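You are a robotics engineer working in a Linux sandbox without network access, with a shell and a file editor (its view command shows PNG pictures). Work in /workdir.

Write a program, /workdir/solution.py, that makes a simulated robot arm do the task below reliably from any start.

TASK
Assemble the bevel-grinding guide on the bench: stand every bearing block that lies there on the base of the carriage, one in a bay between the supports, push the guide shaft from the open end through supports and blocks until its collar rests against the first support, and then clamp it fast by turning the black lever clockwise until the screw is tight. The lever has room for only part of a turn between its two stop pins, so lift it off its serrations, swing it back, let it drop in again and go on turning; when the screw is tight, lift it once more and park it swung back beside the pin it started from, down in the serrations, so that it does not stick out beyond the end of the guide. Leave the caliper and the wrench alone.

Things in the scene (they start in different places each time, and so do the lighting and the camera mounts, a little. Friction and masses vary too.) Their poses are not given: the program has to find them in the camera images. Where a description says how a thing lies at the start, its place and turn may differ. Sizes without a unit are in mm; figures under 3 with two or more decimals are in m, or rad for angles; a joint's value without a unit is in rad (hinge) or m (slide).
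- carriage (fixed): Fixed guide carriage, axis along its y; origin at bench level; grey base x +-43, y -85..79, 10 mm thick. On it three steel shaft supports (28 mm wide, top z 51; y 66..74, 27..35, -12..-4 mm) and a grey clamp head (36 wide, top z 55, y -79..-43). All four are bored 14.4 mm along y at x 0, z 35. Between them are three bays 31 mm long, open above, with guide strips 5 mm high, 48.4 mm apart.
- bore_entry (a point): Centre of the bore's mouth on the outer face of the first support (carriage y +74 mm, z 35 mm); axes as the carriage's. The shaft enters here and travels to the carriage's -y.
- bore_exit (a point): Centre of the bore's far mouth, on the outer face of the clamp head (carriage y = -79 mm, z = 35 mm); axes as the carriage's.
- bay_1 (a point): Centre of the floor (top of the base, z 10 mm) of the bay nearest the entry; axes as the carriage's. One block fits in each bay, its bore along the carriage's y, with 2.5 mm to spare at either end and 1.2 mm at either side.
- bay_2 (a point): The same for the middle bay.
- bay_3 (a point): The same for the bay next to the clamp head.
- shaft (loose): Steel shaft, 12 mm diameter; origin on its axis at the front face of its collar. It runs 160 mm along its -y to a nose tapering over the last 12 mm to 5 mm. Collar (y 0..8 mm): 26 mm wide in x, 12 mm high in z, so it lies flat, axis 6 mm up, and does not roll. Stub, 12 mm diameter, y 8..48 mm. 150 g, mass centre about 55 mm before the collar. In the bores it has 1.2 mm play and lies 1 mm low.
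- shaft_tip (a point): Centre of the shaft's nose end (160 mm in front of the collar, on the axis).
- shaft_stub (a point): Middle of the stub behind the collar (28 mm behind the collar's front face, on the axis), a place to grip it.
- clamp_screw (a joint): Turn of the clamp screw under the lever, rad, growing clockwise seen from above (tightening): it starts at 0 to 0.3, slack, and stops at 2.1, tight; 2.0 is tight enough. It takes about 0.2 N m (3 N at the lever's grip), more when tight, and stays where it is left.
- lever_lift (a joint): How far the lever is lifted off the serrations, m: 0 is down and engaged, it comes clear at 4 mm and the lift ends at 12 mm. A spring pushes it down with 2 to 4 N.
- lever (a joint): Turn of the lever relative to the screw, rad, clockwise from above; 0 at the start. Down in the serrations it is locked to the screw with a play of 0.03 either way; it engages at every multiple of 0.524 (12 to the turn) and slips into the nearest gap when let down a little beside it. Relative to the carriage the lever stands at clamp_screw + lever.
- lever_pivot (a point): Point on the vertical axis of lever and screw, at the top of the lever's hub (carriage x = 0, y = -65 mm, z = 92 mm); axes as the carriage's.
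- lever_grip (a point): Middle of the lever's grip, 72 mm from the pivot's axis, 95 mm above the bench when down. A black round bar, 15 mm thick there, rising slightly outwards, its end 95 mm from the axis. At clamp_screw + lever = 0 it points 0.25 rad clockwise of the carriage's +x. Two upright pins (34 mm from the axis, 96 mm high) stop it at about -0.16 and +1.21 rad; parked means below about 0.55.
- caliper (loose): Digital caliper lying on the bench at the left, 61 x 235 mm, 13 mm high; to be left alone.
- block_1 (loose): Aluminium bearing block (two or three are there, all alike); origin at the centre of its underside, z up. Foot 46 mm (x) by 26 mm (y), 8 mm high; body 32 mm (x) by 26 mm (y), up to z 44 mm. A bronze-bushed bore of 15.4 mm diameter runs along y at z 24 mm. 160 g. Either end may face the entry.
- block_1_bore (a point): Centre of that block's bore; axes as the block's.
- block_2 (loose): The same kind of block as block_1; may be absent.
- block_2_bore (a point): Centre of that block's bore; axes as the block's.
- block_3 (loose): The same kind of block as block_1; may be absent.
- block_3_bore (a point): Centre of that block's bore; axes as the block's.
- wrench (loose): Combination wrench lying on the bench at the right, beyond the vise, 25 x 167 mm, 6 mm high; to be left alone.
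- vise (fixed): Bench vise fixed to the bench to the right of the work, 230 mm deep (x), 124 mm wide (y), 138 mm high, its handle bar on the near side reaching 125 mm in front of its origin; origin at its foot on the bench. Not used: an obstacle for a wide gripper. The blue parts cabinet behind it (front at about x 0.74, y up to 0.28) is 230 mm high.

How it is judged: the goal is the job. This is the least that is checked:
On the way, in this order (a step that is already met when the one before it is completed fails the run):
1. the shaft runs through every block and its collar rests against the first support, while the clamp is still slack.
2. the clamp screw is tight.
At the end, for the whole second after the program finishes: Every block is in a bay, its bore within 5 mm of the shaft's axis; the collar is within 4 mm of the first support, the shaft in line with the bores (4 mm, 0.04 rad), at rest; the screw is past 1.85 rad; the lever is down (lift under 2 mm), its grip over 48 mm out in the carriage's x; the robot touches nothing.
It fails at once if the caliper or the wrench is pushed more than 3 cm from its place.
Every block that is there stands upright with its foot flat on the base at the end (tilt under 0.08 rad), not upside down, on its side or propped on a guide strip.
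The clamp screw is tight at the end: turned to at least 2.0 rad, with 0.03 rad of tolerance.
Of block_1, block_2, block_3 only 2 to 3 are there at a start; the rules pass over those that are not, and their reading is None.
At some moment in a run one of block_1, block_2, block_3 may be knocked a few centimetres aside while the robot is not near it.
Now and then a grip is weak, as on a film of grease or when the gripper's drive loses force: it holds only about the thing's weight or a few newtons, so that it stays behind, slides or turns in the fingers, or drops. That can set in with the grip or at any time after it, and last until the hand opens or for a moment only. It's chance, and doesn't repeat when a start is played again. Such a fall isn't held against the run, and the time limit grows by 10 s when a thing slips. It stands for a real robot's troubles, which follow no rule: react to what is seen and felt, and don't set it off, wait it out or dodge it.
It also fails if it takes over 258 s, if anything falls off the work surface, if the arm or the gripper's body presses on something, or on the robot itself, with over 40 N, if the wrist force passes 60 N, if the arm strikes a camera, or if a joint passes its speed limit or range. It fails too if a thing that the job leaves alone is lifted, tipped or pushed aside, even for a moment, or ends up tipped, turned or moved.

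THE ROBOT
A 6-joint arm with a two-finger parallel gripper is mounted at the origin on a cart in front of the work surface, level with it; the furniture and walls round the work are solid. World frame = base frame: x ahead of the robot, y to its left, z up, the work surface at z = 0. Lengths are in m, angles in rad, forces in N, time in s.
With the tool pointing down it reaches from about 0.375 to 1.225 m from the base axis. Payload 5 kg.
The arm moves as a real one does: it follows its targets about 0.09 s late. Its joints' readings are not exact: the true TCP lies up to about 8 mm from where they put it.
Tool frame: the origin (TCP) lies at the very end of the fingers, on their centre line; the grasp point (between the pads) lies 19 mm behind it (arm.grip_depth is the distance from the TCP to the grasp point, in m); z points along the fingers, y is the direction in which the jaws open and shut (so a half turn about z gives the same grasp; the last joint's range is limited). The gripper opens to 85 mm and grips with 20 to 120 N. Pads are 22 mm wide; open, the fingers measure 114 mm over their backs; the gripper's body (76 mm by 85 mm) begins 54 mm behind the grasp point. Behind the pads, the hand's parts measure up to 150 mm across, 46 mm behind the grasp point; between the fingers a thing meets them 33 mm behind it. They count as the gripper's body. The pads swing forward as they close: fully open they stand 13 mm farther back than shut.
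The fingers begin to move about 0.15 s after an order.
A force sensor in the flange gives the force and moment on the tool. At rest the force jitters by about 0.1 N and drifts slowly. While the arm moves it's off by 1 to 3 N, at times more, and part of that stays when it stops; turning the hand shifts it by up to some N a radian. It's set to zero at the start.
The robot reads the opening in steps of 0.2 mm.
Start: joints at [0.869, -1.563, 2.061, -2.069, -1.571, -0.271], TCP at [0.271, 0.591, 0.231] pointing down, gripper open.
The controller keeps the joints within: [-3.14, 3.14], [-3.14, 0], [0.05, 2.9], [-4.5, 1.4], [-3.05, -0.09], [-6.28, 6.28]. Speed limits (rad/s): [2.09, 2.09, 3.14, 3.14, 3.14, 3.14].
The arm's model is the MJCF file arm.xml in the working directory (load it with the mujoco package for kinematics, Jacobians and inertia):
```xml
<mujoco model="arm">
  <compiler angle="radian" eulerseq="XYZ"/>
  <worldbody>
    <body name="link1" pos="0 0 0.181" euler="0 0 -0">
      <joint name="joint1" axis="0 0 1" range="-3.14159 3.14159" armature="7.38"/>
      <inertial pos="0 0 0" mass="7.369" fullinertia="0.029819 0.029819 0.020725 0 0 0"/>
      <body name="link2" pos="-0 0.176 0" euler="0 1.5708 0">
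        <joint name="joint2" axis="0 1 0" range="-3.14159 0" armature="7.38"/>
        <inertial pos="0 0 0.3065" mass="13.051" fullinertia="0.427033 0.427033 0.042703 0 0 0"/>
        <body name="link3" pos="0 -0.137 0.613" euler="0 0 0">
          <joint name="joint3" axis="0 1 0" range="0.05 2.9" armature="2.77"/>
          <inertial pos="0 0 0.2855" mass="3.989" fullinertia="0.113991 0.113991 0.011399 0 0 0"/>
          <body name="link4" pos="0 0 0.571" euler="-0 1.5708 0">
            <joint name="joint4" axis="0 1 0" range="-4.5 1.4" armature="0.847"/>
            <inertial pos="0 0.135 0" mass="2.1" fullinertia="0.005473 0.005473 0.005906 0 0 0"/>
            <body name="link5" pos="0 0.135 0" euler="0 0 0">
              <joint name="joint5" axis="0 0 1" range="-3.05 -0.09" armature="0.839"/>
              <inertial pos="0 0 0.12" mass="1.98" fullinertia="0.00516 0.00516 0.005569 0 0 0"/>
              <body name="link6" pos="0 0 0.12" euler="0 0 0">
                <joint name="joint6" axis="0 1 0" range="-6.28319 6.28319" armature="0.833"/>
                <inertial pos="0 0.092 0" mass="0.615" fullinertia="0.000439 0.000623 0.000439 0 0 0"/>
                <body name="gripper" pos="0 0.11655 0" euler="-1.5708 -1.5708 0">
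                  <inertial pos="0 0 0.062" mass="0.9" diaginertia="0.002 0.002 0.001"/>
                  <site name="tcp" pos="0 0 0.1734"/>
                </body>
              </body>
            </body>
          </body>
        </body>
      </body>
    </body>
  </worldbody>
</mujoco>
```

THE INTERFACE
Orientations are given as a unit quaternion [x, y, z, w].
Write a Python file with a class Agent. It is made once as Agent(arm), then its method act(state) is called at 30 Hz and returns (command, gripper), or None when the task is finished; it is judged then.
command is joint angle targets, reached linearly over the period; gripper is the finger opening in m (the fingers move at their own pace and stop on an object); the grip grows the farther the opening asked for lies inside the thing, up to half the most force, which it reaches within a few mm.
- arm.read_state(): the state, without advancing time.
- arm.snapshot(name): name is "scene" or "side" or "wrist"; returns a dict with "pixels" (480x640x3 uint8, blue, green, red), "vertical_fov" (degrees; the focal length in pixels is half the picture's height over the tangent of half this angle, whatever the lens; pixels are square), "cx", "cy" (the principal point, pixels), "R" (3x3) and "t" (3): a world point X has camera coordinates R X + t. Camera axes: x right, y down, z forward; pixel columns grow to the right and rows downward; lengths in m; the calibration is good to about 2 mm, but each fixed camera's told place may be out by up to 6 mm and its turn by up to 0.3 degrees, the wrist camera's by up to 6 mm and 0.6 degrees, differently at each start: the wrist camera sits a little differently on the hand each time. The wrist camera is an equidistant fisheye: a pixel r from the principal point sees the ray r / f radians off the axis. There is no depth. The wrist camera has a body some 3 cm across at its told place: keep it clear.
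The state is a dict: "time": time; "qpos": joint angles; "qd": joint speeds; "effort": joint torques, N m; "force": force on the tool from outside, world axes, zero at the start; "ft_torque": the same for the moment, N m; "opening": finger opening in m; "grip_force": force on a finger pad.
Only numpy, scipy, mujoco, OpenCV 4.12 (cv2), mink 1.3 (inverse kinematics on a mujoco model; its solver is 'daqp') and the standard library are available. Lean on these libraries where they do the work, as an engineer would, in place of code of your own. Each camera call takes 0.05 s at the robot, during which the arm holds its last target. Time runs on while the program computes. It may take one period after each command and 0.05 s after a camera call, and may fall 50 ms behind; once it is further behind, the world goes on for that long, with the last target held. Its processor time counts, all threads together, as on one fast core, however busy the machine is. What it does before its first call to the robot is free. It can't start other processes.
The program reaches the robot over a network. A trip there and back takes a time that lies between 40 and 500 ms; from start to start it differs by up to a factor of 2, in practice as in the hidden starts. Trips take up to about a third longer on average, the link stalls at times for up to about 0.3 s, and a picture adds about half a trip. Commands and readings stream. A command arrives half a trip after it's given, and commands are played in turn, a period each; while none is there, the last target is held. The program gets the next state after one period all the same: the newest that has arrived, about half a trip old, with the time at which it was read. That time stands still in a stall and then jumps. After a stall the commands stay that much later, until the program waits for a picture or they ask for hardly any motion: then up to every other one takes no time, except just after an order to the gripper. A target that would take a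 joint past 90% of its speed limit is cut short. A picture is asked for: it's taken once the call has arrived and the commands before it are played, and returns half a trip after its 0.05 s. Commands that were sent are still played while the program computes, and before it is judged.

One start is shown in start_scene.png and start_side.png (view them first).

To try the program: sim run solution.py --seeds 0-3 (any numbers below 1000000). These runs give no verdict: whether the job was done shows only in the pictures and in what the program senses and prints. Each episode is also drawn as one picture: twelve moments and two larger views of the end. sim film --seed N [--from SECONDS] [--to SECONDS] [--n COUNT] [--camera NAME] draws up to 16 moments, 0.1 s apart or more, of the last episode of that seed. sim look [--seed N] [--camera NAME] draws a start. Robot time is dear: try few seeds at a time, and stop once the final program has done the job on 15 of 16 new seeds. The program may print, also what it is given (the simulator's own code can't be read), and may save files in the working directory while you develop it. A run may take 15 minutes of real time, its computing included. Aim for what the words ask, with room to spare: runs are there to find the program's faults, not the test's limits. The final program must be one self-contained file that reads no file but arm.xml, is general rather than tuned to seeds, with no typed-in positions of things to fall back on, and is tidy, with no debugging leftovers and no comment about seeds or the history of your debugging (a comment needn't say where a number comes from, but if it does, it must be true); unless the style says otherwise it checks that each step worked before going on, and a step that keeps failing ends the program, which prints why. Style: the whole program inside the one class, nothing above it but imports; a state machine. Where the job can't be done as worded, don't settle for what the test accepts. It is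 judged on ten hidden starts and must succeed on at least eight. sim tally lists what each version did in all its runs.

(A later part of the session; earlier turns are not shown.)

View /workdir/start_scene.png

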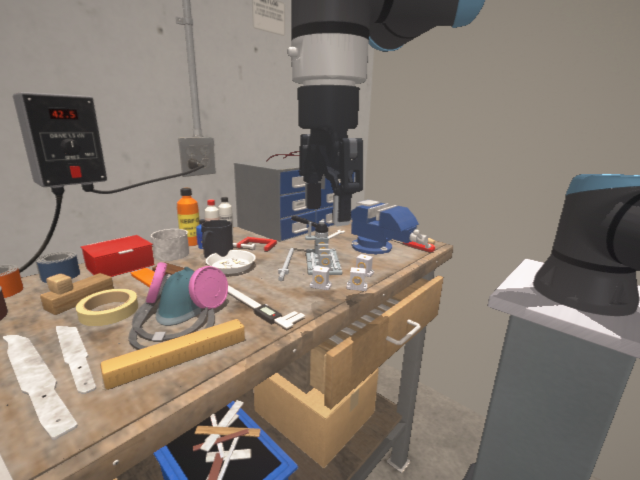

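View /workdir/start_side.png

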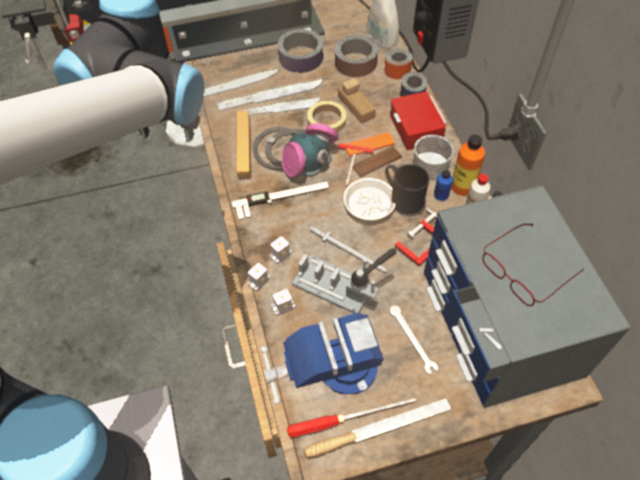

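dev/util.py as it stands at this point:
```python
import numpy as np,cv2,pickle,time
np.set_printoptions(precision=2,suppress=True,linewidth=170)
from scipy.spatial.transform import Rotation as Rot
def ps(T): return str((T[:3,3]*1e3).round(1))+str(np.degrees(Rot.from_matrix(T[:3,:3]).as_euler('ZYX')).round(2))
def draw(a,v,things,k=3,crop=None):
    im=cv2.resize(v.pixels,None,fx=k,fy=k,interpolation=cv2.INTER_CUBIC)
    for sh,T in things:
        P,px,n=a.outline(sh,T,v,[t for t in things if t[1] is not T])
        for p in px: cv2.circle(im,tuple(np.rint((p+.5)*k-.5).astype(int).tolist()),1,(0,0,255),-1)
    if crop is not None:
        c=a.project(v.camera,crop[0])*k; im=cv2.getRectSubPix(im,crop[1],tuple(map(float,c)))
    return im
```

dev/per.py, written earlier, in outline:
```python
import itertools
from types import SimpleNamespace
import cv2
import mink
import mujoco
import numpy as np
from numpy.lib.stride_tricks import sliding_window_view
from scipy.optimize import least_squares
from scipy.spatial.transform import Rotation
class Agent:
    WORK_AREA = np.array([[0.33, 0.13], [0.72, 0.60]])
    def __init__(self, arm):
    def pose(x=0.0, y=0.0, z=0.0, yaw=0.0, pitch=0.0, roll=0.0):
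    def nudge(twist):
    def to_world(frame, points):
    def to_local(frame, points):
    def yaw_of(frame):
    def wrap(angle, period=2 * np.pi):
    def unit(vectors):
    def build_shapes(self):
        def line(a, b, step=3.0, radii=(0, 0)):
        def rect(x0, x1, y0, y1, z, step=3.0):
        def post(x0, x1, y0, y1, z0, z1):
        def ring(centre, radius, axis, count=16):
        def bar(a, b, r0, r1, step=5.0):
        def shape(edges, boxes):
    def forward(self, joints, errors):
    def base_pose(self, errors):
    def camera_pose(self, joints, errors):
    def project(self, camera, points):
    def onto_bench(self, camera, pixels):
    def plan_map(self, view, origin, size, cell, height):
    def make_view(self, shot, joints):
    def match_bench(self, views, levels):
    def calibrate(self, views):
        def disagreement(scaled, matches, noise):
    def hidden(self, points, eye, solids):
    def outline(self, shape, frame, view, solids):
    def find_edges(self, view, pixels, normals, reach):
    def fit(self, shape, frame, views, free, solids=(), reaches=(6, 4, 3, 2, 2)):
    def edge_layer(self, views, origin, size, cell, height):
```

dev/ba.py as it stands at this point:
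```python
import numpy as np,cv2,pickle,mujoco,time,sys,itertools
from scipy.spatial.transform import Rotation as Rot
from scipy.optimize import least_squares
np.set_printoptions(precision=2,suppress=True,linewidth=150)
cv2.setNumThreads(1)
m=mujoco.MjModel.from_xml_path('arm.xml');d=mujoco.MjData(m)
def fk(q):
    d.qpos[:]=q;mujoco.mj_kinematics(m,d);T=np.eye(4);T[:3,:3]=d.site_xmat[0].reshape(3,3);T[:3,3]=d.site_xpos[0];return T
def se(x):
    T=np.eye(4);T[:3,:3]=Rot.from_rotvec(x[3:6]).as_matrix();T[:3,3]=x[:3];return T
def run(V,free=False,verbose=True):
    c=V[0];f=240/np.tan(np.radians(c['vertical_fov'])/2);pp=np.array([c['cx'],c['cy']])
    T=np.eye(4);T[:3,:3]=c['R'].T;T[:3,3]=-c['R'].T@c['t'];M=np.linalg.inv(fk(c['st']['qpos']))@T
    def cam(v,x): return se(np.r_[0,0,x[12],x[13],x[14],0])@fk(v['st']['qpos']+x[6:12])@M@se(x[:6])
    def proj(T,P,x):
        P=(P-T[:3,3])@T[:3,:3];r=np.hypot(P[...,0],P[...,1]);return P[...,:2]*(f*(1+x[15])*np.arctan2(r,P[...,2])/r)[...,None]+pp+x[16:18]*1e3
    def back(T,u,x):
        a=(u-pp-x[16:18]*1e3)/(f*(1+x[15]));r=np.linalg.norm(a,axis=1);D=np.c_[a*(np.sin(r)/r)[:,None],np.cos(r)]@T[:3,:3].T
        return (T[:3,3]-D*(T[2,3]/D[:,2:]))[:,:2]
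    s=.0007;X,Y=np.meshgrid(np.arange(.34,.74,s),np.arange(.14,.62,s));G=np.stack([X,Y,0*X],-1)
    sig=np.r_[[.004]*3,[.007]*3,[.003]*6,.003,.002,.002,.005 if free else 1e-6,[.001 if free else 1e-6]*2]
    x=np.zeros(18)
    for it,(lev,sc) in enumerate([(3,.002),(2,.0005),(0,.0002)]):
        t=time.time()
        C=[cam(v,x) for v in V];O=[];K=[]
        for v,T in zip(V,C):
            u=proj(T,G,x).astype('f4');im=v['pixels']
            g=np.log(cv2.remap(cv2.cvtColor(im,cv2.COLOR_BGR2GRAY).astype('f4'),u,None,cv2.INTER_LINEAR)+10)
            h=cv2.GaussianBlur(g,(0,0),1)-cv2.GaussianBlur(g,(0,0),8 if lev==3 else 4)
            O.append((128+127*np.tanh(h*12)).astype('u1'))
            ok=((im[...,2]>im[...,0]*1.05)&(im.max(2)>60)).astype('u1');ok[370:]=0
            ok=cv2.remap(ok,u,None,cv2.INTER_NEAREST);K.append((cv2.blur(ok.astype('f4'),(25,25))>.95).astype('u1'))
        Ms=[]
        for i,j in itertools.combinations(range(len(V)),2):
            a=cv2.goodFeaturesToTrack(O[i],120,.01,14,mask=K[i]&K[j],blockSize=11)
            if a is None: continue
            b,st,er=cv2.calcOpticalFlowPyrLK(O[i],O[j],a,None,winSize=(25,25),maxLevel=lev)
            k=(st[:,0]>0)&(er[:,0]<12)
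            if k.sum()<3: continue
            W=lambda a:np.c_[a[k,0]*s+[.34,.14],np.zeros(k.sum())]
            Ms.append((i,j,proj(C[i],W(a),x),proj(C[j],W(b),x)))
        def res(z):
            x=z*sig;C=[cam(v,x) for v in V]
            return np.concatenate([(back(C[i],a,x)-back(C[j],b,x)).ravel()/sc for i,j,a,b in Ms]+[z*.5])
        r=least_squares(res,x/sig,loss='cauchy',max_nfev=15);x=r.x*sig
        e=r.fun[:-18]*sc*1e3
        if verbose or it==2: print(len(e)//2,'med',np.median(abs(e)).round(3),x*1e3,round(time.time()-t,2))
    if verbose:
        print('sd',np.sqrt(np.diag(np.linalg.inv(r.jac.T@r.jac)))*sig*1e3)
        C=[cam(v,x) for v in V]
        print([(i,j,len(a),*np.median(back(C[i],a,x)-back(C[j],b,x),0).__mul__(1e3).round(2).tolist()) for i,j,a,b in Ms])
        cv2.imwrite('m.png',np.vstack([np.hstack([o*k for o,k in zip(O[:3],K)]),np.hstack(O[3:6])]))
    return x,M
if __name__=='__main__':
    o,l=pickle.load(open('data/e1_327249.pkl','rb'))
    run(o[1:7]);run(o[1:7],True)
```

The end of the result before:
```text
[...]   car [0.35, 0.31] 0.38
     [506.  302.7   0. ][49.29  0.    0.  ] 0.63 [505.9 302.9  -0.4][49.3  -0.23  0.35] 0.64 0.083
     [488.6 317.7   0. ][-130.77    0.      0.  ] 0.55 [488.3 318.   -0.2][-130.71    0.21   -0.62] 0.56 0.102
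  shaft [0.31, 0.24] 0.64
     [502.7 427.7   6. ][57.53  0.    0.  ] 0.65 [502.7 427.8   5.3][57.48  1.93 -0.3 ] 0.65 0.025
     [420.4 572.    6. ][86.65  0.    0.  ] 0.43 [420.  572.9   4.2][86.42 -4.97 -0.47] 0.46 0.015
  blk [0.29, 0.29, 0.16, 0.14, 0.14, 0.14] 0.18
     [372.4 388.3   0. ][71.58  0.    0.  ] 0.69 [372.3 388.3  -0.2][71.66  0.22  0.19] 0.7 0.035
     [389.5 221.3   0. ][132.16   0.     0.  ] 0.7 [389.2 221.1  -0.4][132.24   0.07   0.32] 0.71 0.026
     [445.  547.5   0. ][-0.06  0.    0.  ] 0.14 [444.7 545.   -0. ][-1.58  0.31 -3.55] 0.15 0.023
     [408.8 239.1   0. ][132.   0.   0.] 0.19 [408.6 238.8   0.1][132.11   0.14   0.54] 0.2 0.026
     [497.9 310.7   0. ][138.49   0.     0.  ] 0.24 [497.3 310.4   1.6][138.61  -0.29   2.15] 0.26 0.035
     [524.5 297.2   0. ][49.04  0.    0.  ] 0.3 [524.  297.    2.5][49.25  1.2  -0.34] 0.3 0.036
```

```bash
cd /workdir; cat > dev/t2.py <<'E'
from util import *
from per import Agent
D=pickle.load(open('data/fit.pkl','rb'))
def ld(i):
    a=Agent(None);V,th,a.errors,a.nominal_mount,a.focal,a.centre=D[i]
    S=dict(car=a.carriage_shape,shaft=a.shaft_shape,blk=a.block_shape)
    return a,V,[(S[n],T) for n,T in th]
if __name__=='__main__':
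  ims=[]
  for i,vs in [(2,(2,5)),(5,(3,5))]:
    a,V,th=ld(i);C=th[0][1]
    best=max((a.fit(a.lever_shape,C@a.pose(y=-.065,yaw=-.25-p),V,(5,)) for p in np.arange(-.1,.5,.08)),key=lambda r:r[1])
    print(ps(np.linalg.inv(C)@best[0]),best[1]); r=a.fit(a.lever_shape,best[0],V,(2,5));print(ps(np.linalg.inv(C)@r[0]),r[1])
    th.append((a.lever_shape,best[0]))
    for v in vs: ims.append(draw(a,V[v],th,3,(C[:3,3]+[0,0,.03],(960,860))))
  cv2.imwrite('m.png',np.vstack([np.hstack(ims[:2]),np.hstack(ims[2:])]))
  ims=[]
  for i in range(6):
    a,V,th=ld(i)
    r=[]
    for z in (.012,.138):
        im=cv2.remap(V[3].pixels,a.plan_map(V[3],(.3,-.02),np.array([300,220])*2,.0005,z),None,cv2.INTER_CUBIC)
        for x in range(0,600,100): cv2.line(im,(x,0),(x,600),(0,255,0))
        for y in range(40,440,100): cv2.line(im,(0,y),(600,y),(0,255,0))
        r.append(im[::-1])
    ims.append(np.vstack(r))
  cv2.imwrite('m2.png',np.vstack([np.hstack(ims[:3]),np.hstack(ims[3:])]))
E
python3 dev/t2.py
```

View /workdir/m.png

View /workdir/m2.png

```text
[  0. -65.   0.][-27.91   0.     0.  ] 0.7573562961523095
[  0.  -65.    0.5][-27.77   0.     0.  ] 0.7632181106034691
[  0. -65.   0.][-18.71   0.     0.  ] 0.8691604983188419
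[  0.  -65.    0.2][-18.67   0.     0.  ] 0.8660451903165908
```

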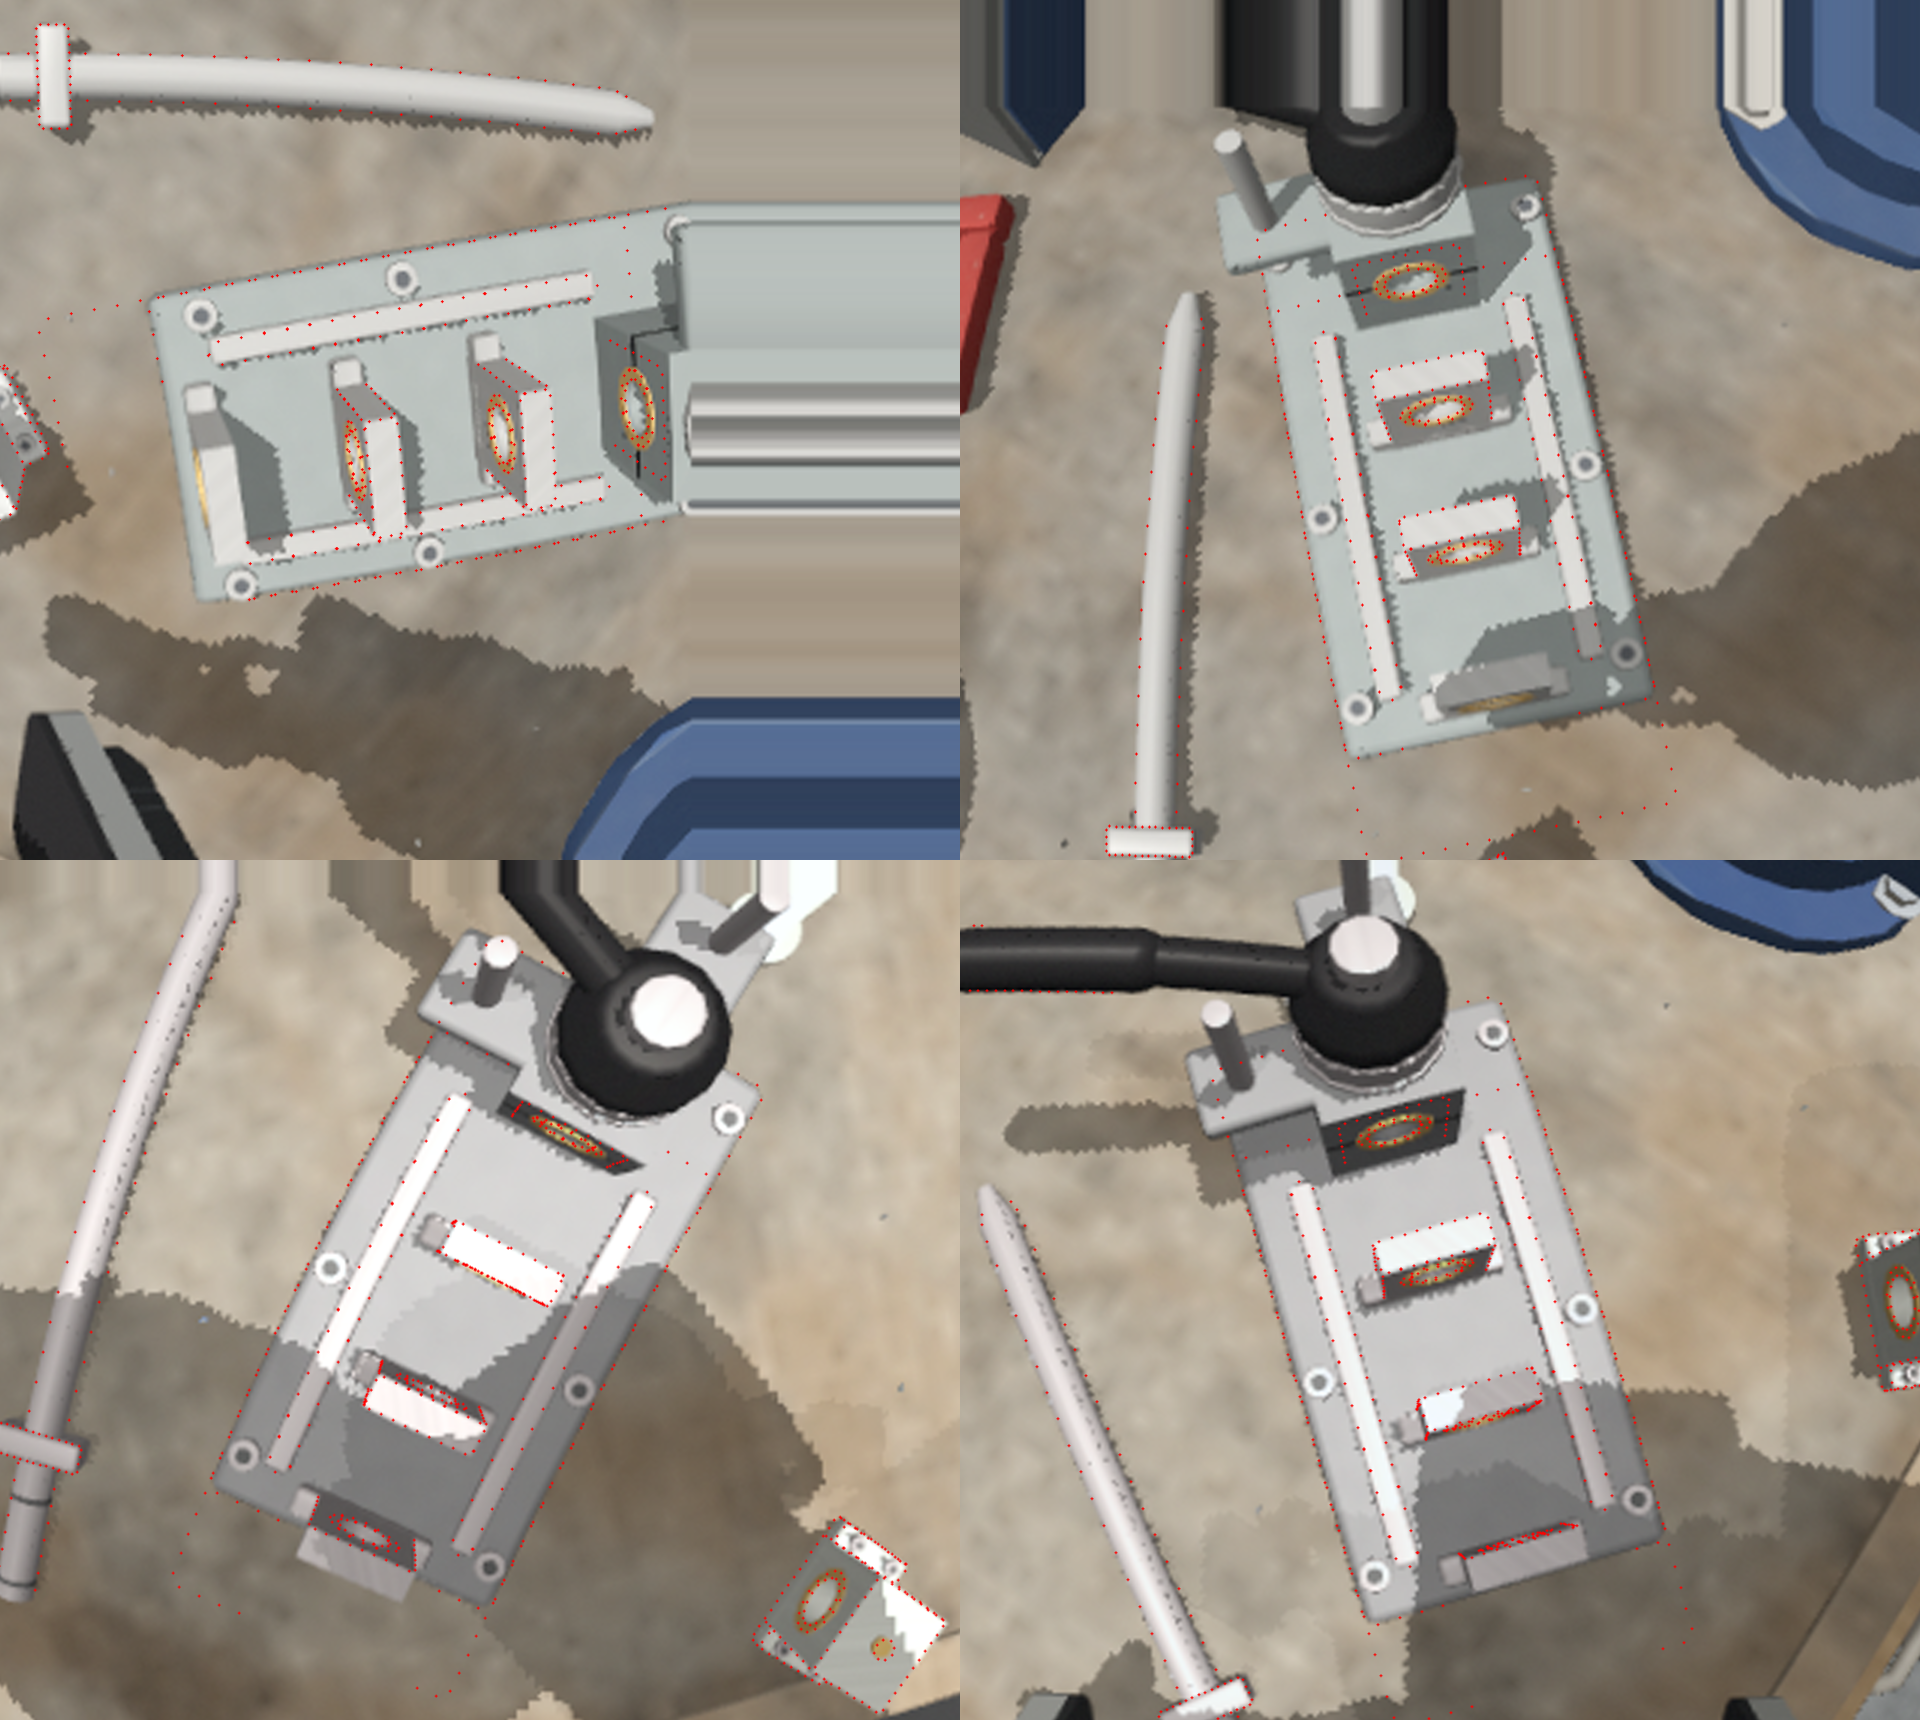

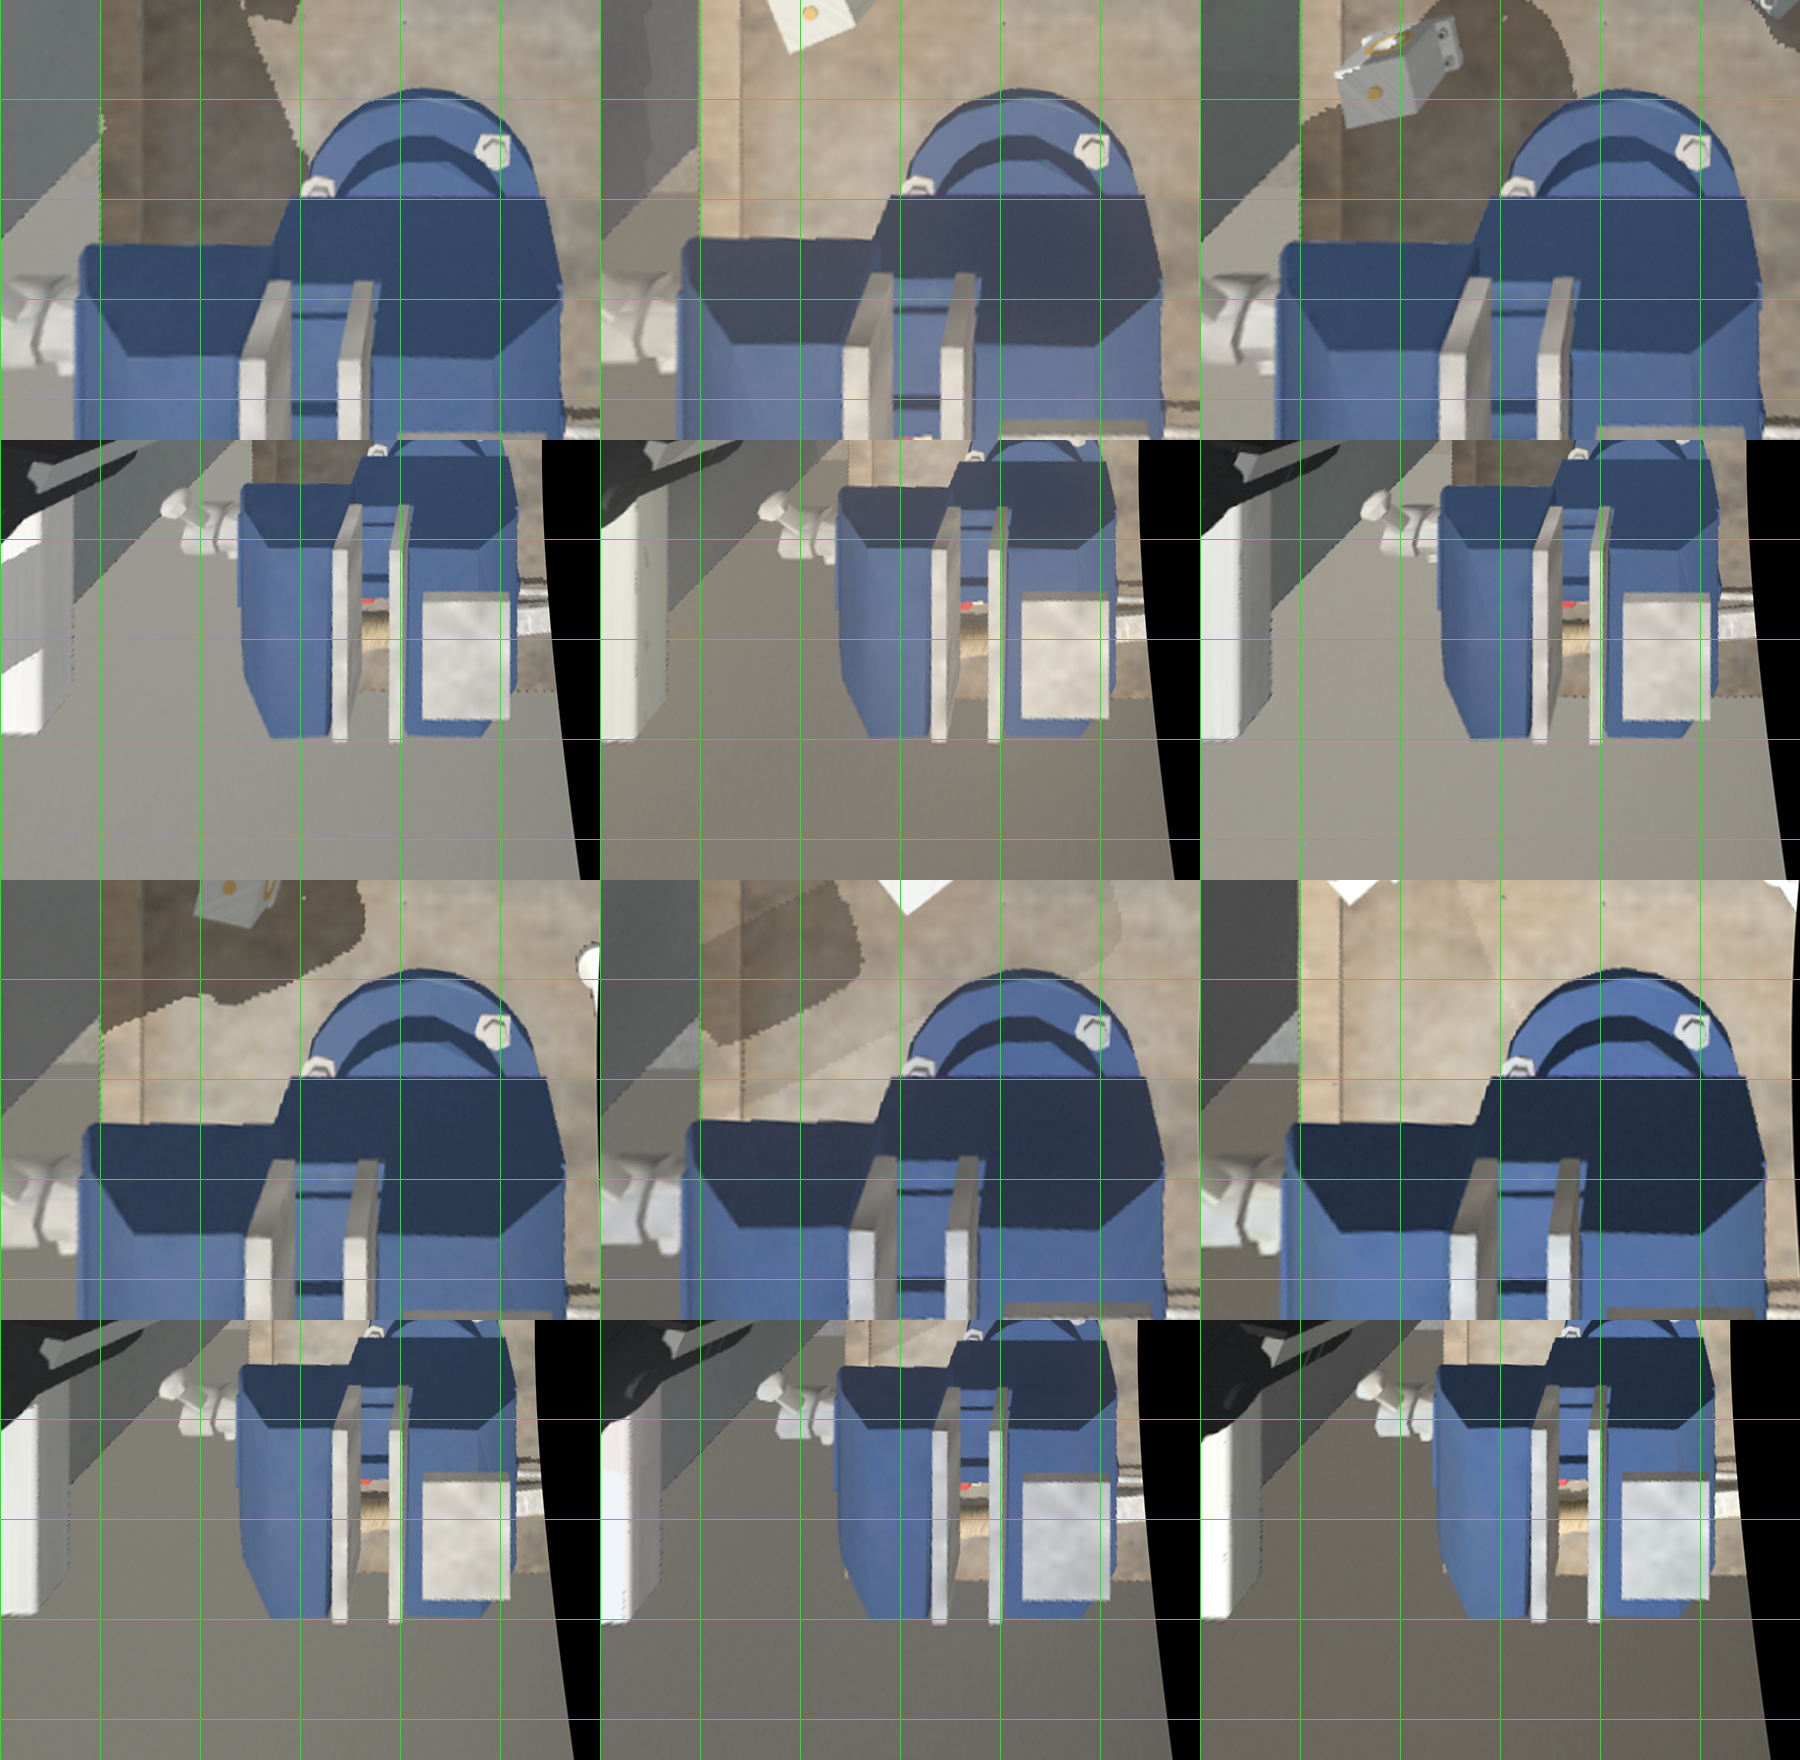

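```bash
cd /workdir; cat > dev/t3.py <<'E'
from t2 import *
a,V,th=ld(2)
o,l=pickle.load(open('data/e1_327249.pkl','rb'))
V2=[a.make_view(c,c['st']['qpos']) for c in o[1:7]]
rows=[]
for y in (.130,.137,.144):
    X,Z=np.meshgrid(np.arange(.3,.6,.0005),np.arange(.15,0,-.0005));G=np.dstack([X,X*0+y,Z]);r=[]
    for v in (V[3],V[4],V2[3]):
        im=cv2.remap(v.pixels,a.project(v.camera,G).astype('f4'),None,cv2.INTER_CUBIC)
        im=cv2.convertScaleAbs(im,alpha=1.4)
        for x in range(0,600,100): cv2.line(im,(x,0),(x,600),(0,255,0))
        for z in range(0,300,100): cv2.line(im,(0,z),(600,z),(0,255,0))
        r.append(im)
    rows.append(np.hstack(r))
cv2.imwrite('m.png',np.vstack(rows))
E
python3 dev/t3.py; for s in $(seq 6 29); do sim look --seed $s --camera side; done | awk '{print $2}' > l.txt; python3 -c "
import cv2,numpy as np
ims=[cv2.imread(f.strip()) for f in open('l.txt')]
c=[cv2.putText(cv2.resize(i[180:400,215:435],None,fx=1.5,fy=1.5,interpolation=cv2.INTER_CUBIC),str(k+6),(5,20),0,.7,(0,255,0),2) for k,i in enumerate(ims)]
cv2.imwrite('m2.png',np.vstack([np.hstack(c[i:i+6]) for i in range(0,24,6)]))"
```

View /workdir/m.png

View /workdir/m2.png

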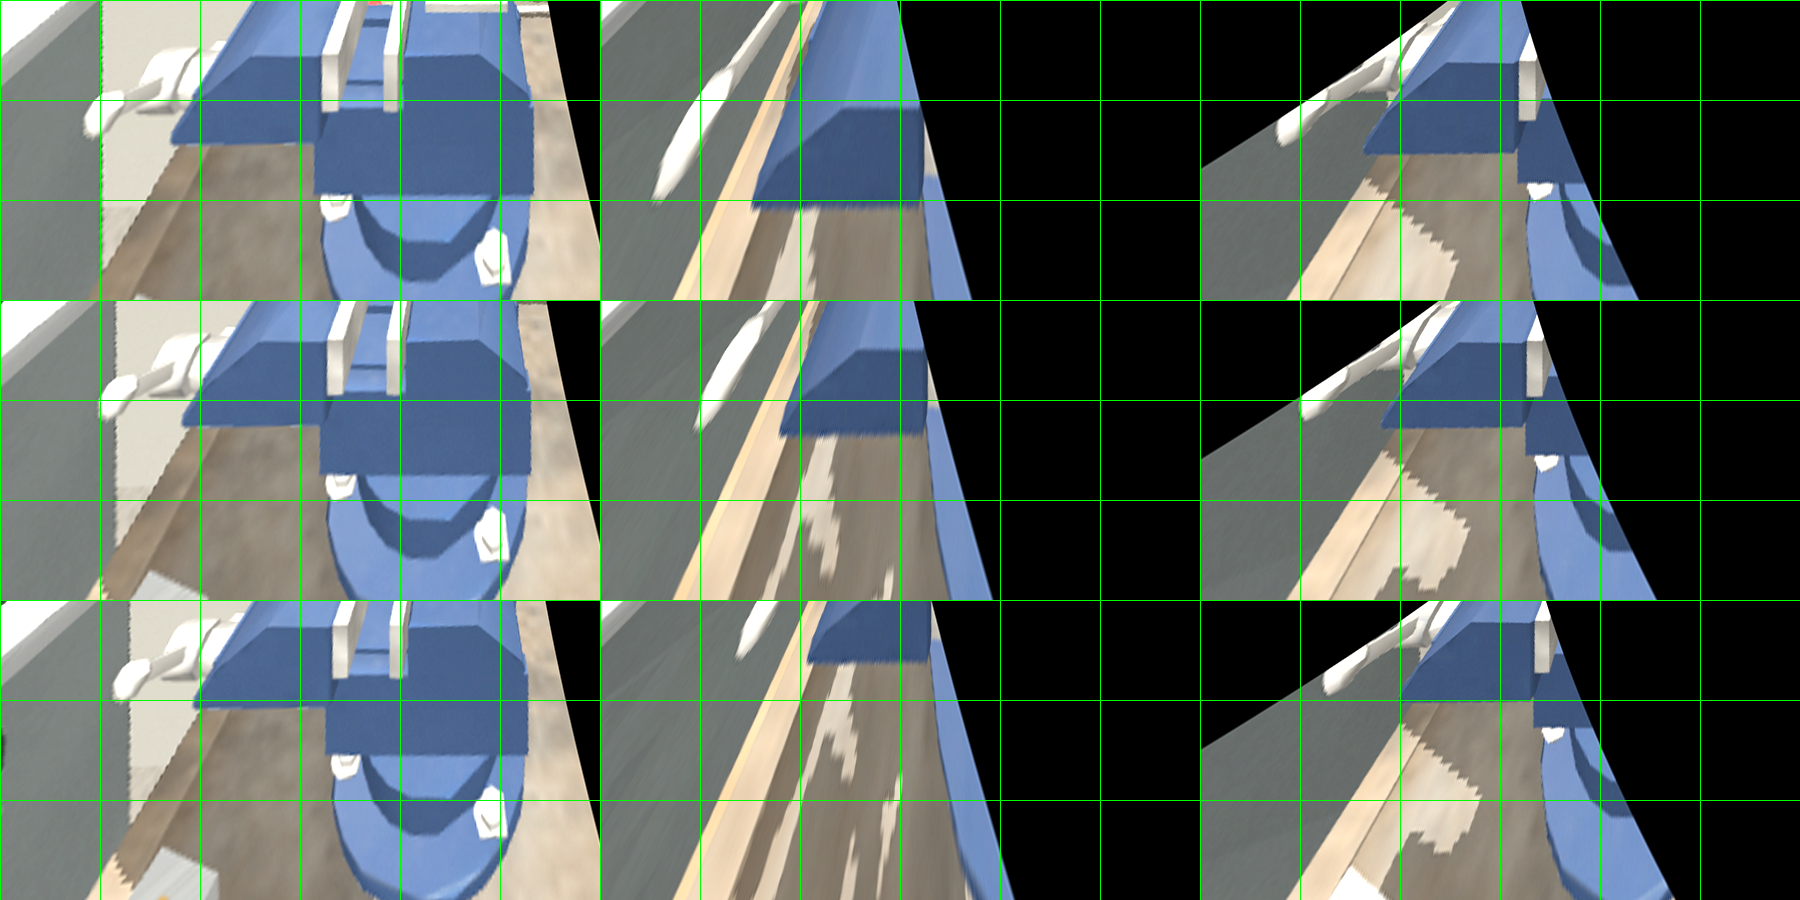

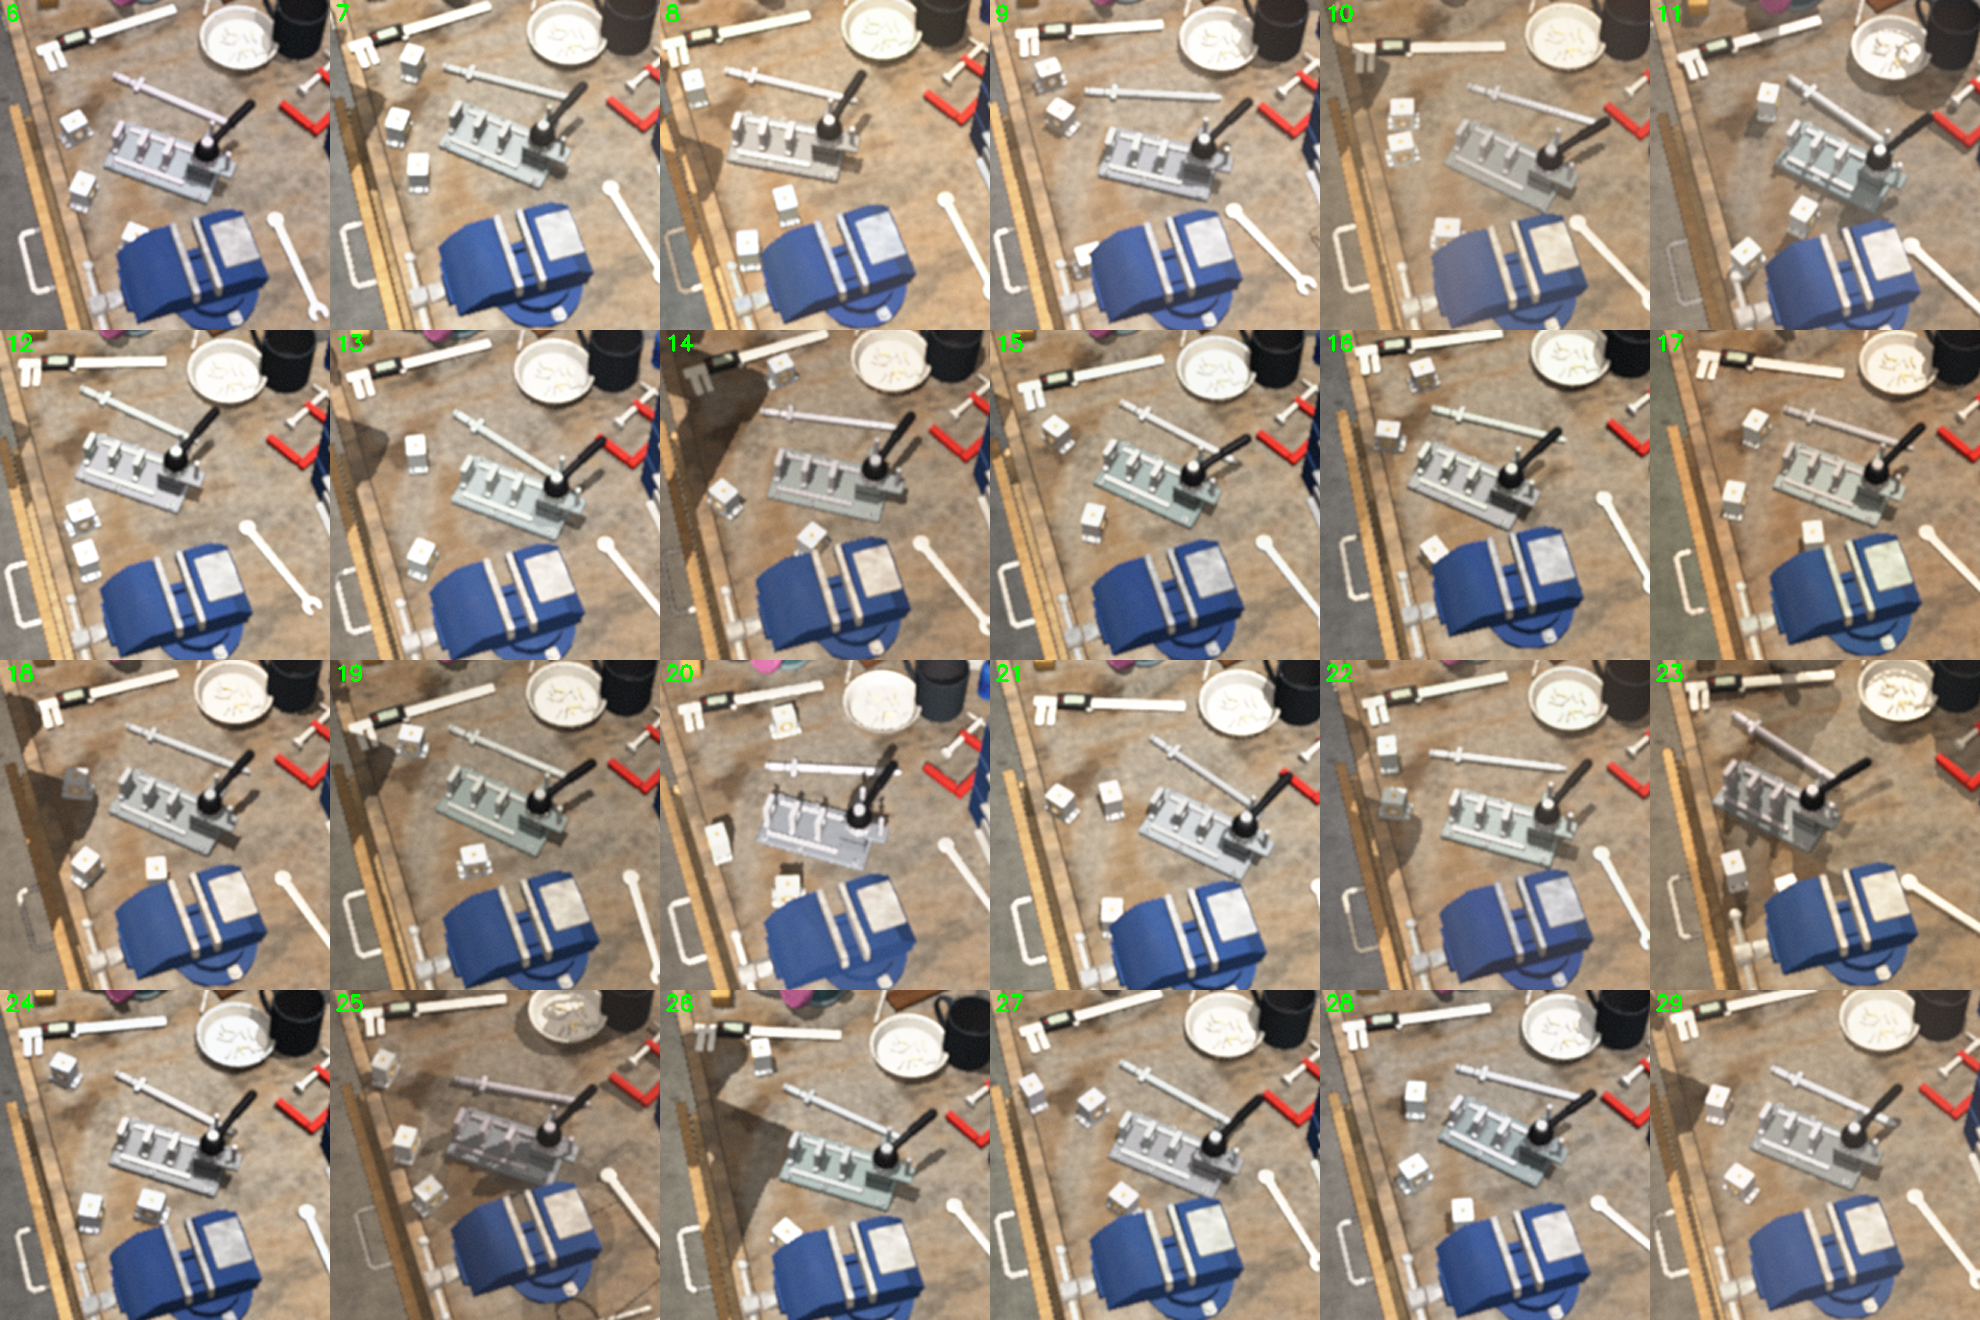

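```bash
cd /workdir; cat >> dev/p_geom.py <<'E'

    def hand_parts(self, opening):
        """The hand's convex parts, each as points on its surface in the tool frame."""
        def link(start, end, half_x, half_thickness):
            start, end = np.array(start), np.array(end)
            normal = self.unit(end - start)[::-1] * [1, -1] * half_thickness
            spine = np.linspace(start, end, 2 + int(np.linalg.norm(end - start) / 12))
            shares = np.linspace(-1, 1, 3 if half_x < 20 else 7)
            return np.array([(u * half_x, *(point + v * normal)) for point in spine
                             for u in shares for v in shares if max(abs(u), abs(v)) == 1]) / 1e3

        gap = opening * 500
        tip = np.sqrt(57.15 ** 2 - (gap - 5) ** 2) - 57
        elbow = (55 + gap / 6, -88 - gap / 2)
        finger = [link((gap + 4, tip), (gap + 4, tip - 12), 11, 4),
                  link((gap + 7, tip - 12), (gap + 7, tip - 42), 11, 7),
                  link((gap + 9, tip - 40), (13, -101), 19, 6),
                  link((gap + 25, tip - 45), elbow, 14, 7)]
        palm = [link((0, -73), (0, -173), 38, 42.5), link((-elbow[0], elbow[1]), elbow, 14, 7)]
        return finger + [part * [1, -1, 1] for part in finger] + palm
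E
cat dev/p_head.py dev/p_geom.py dev/p_vis.py > dev/per.py
cat > dev/t3.py <<'E'
from t2 import *
a,V,th=ld(2)
o,l=pickle.load(open('data/e1_327249.pkl','rb'))
r=[]
for c in (o[5],o[8],o[9]):
    v=a.make_view(c,c['st']['qpos']);im=cv2.convertScaleAbs(v.pixels,alpha=1.7)
    for p in a.hand_parts(c['st']['opening']):
        u=a.project(v.camera,a.to_world(a.forward(v.joints,a.errors),p))
        cv2.polylines(im,[cv2.convexHull(np.int32(u.round()))],True,(0,0,255))
    r.append(im)
r2=[]
for i in (0,2,4):
    a,V,th=ld(i)
    im=cv2.remap(V[0].pixels,a.plan_map(V[0],(.33,.45),np.array([640,360]),.0005,.005),None,cv2.INTER_CUBIC)//2+cv2.remap(V[2].pixels,a.plan_map(V[2],(.33,.45),np.array([640,360]),.0005,.005),None,cv2.INTER_CUBIC)//2
    r2.append(im[::-1])
r3=[]
a,V,th=ld(5);C=th[0][1]
for z in (.055,.07,.096):
    X,Y=np.meshgrid((np.arange(640)-320)*.00025,-.02-np.arange(400)*.00025);G=a.to_world(C,np.dstack([X,Y,0*X+z]))
    im=np.uint8(np.mean([cv2.remap(v.pixels,a.project(v.camera,G).astype('f4'),None,1) for v in V[1:]],0))
    for x in range(0,640,80): cv2.line(im,(x,0),(x,600),(0,255,0));cv2.line(im,(0,x),(640,x),(0,255,0))
    r3.append(im)
cv2.imwrite('m.png',np.vstack([np.hstack(r),np.hstack(r2),np.hstack(r3)]))
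E
python3 dev/t3.py
```

View /workdir/m.png

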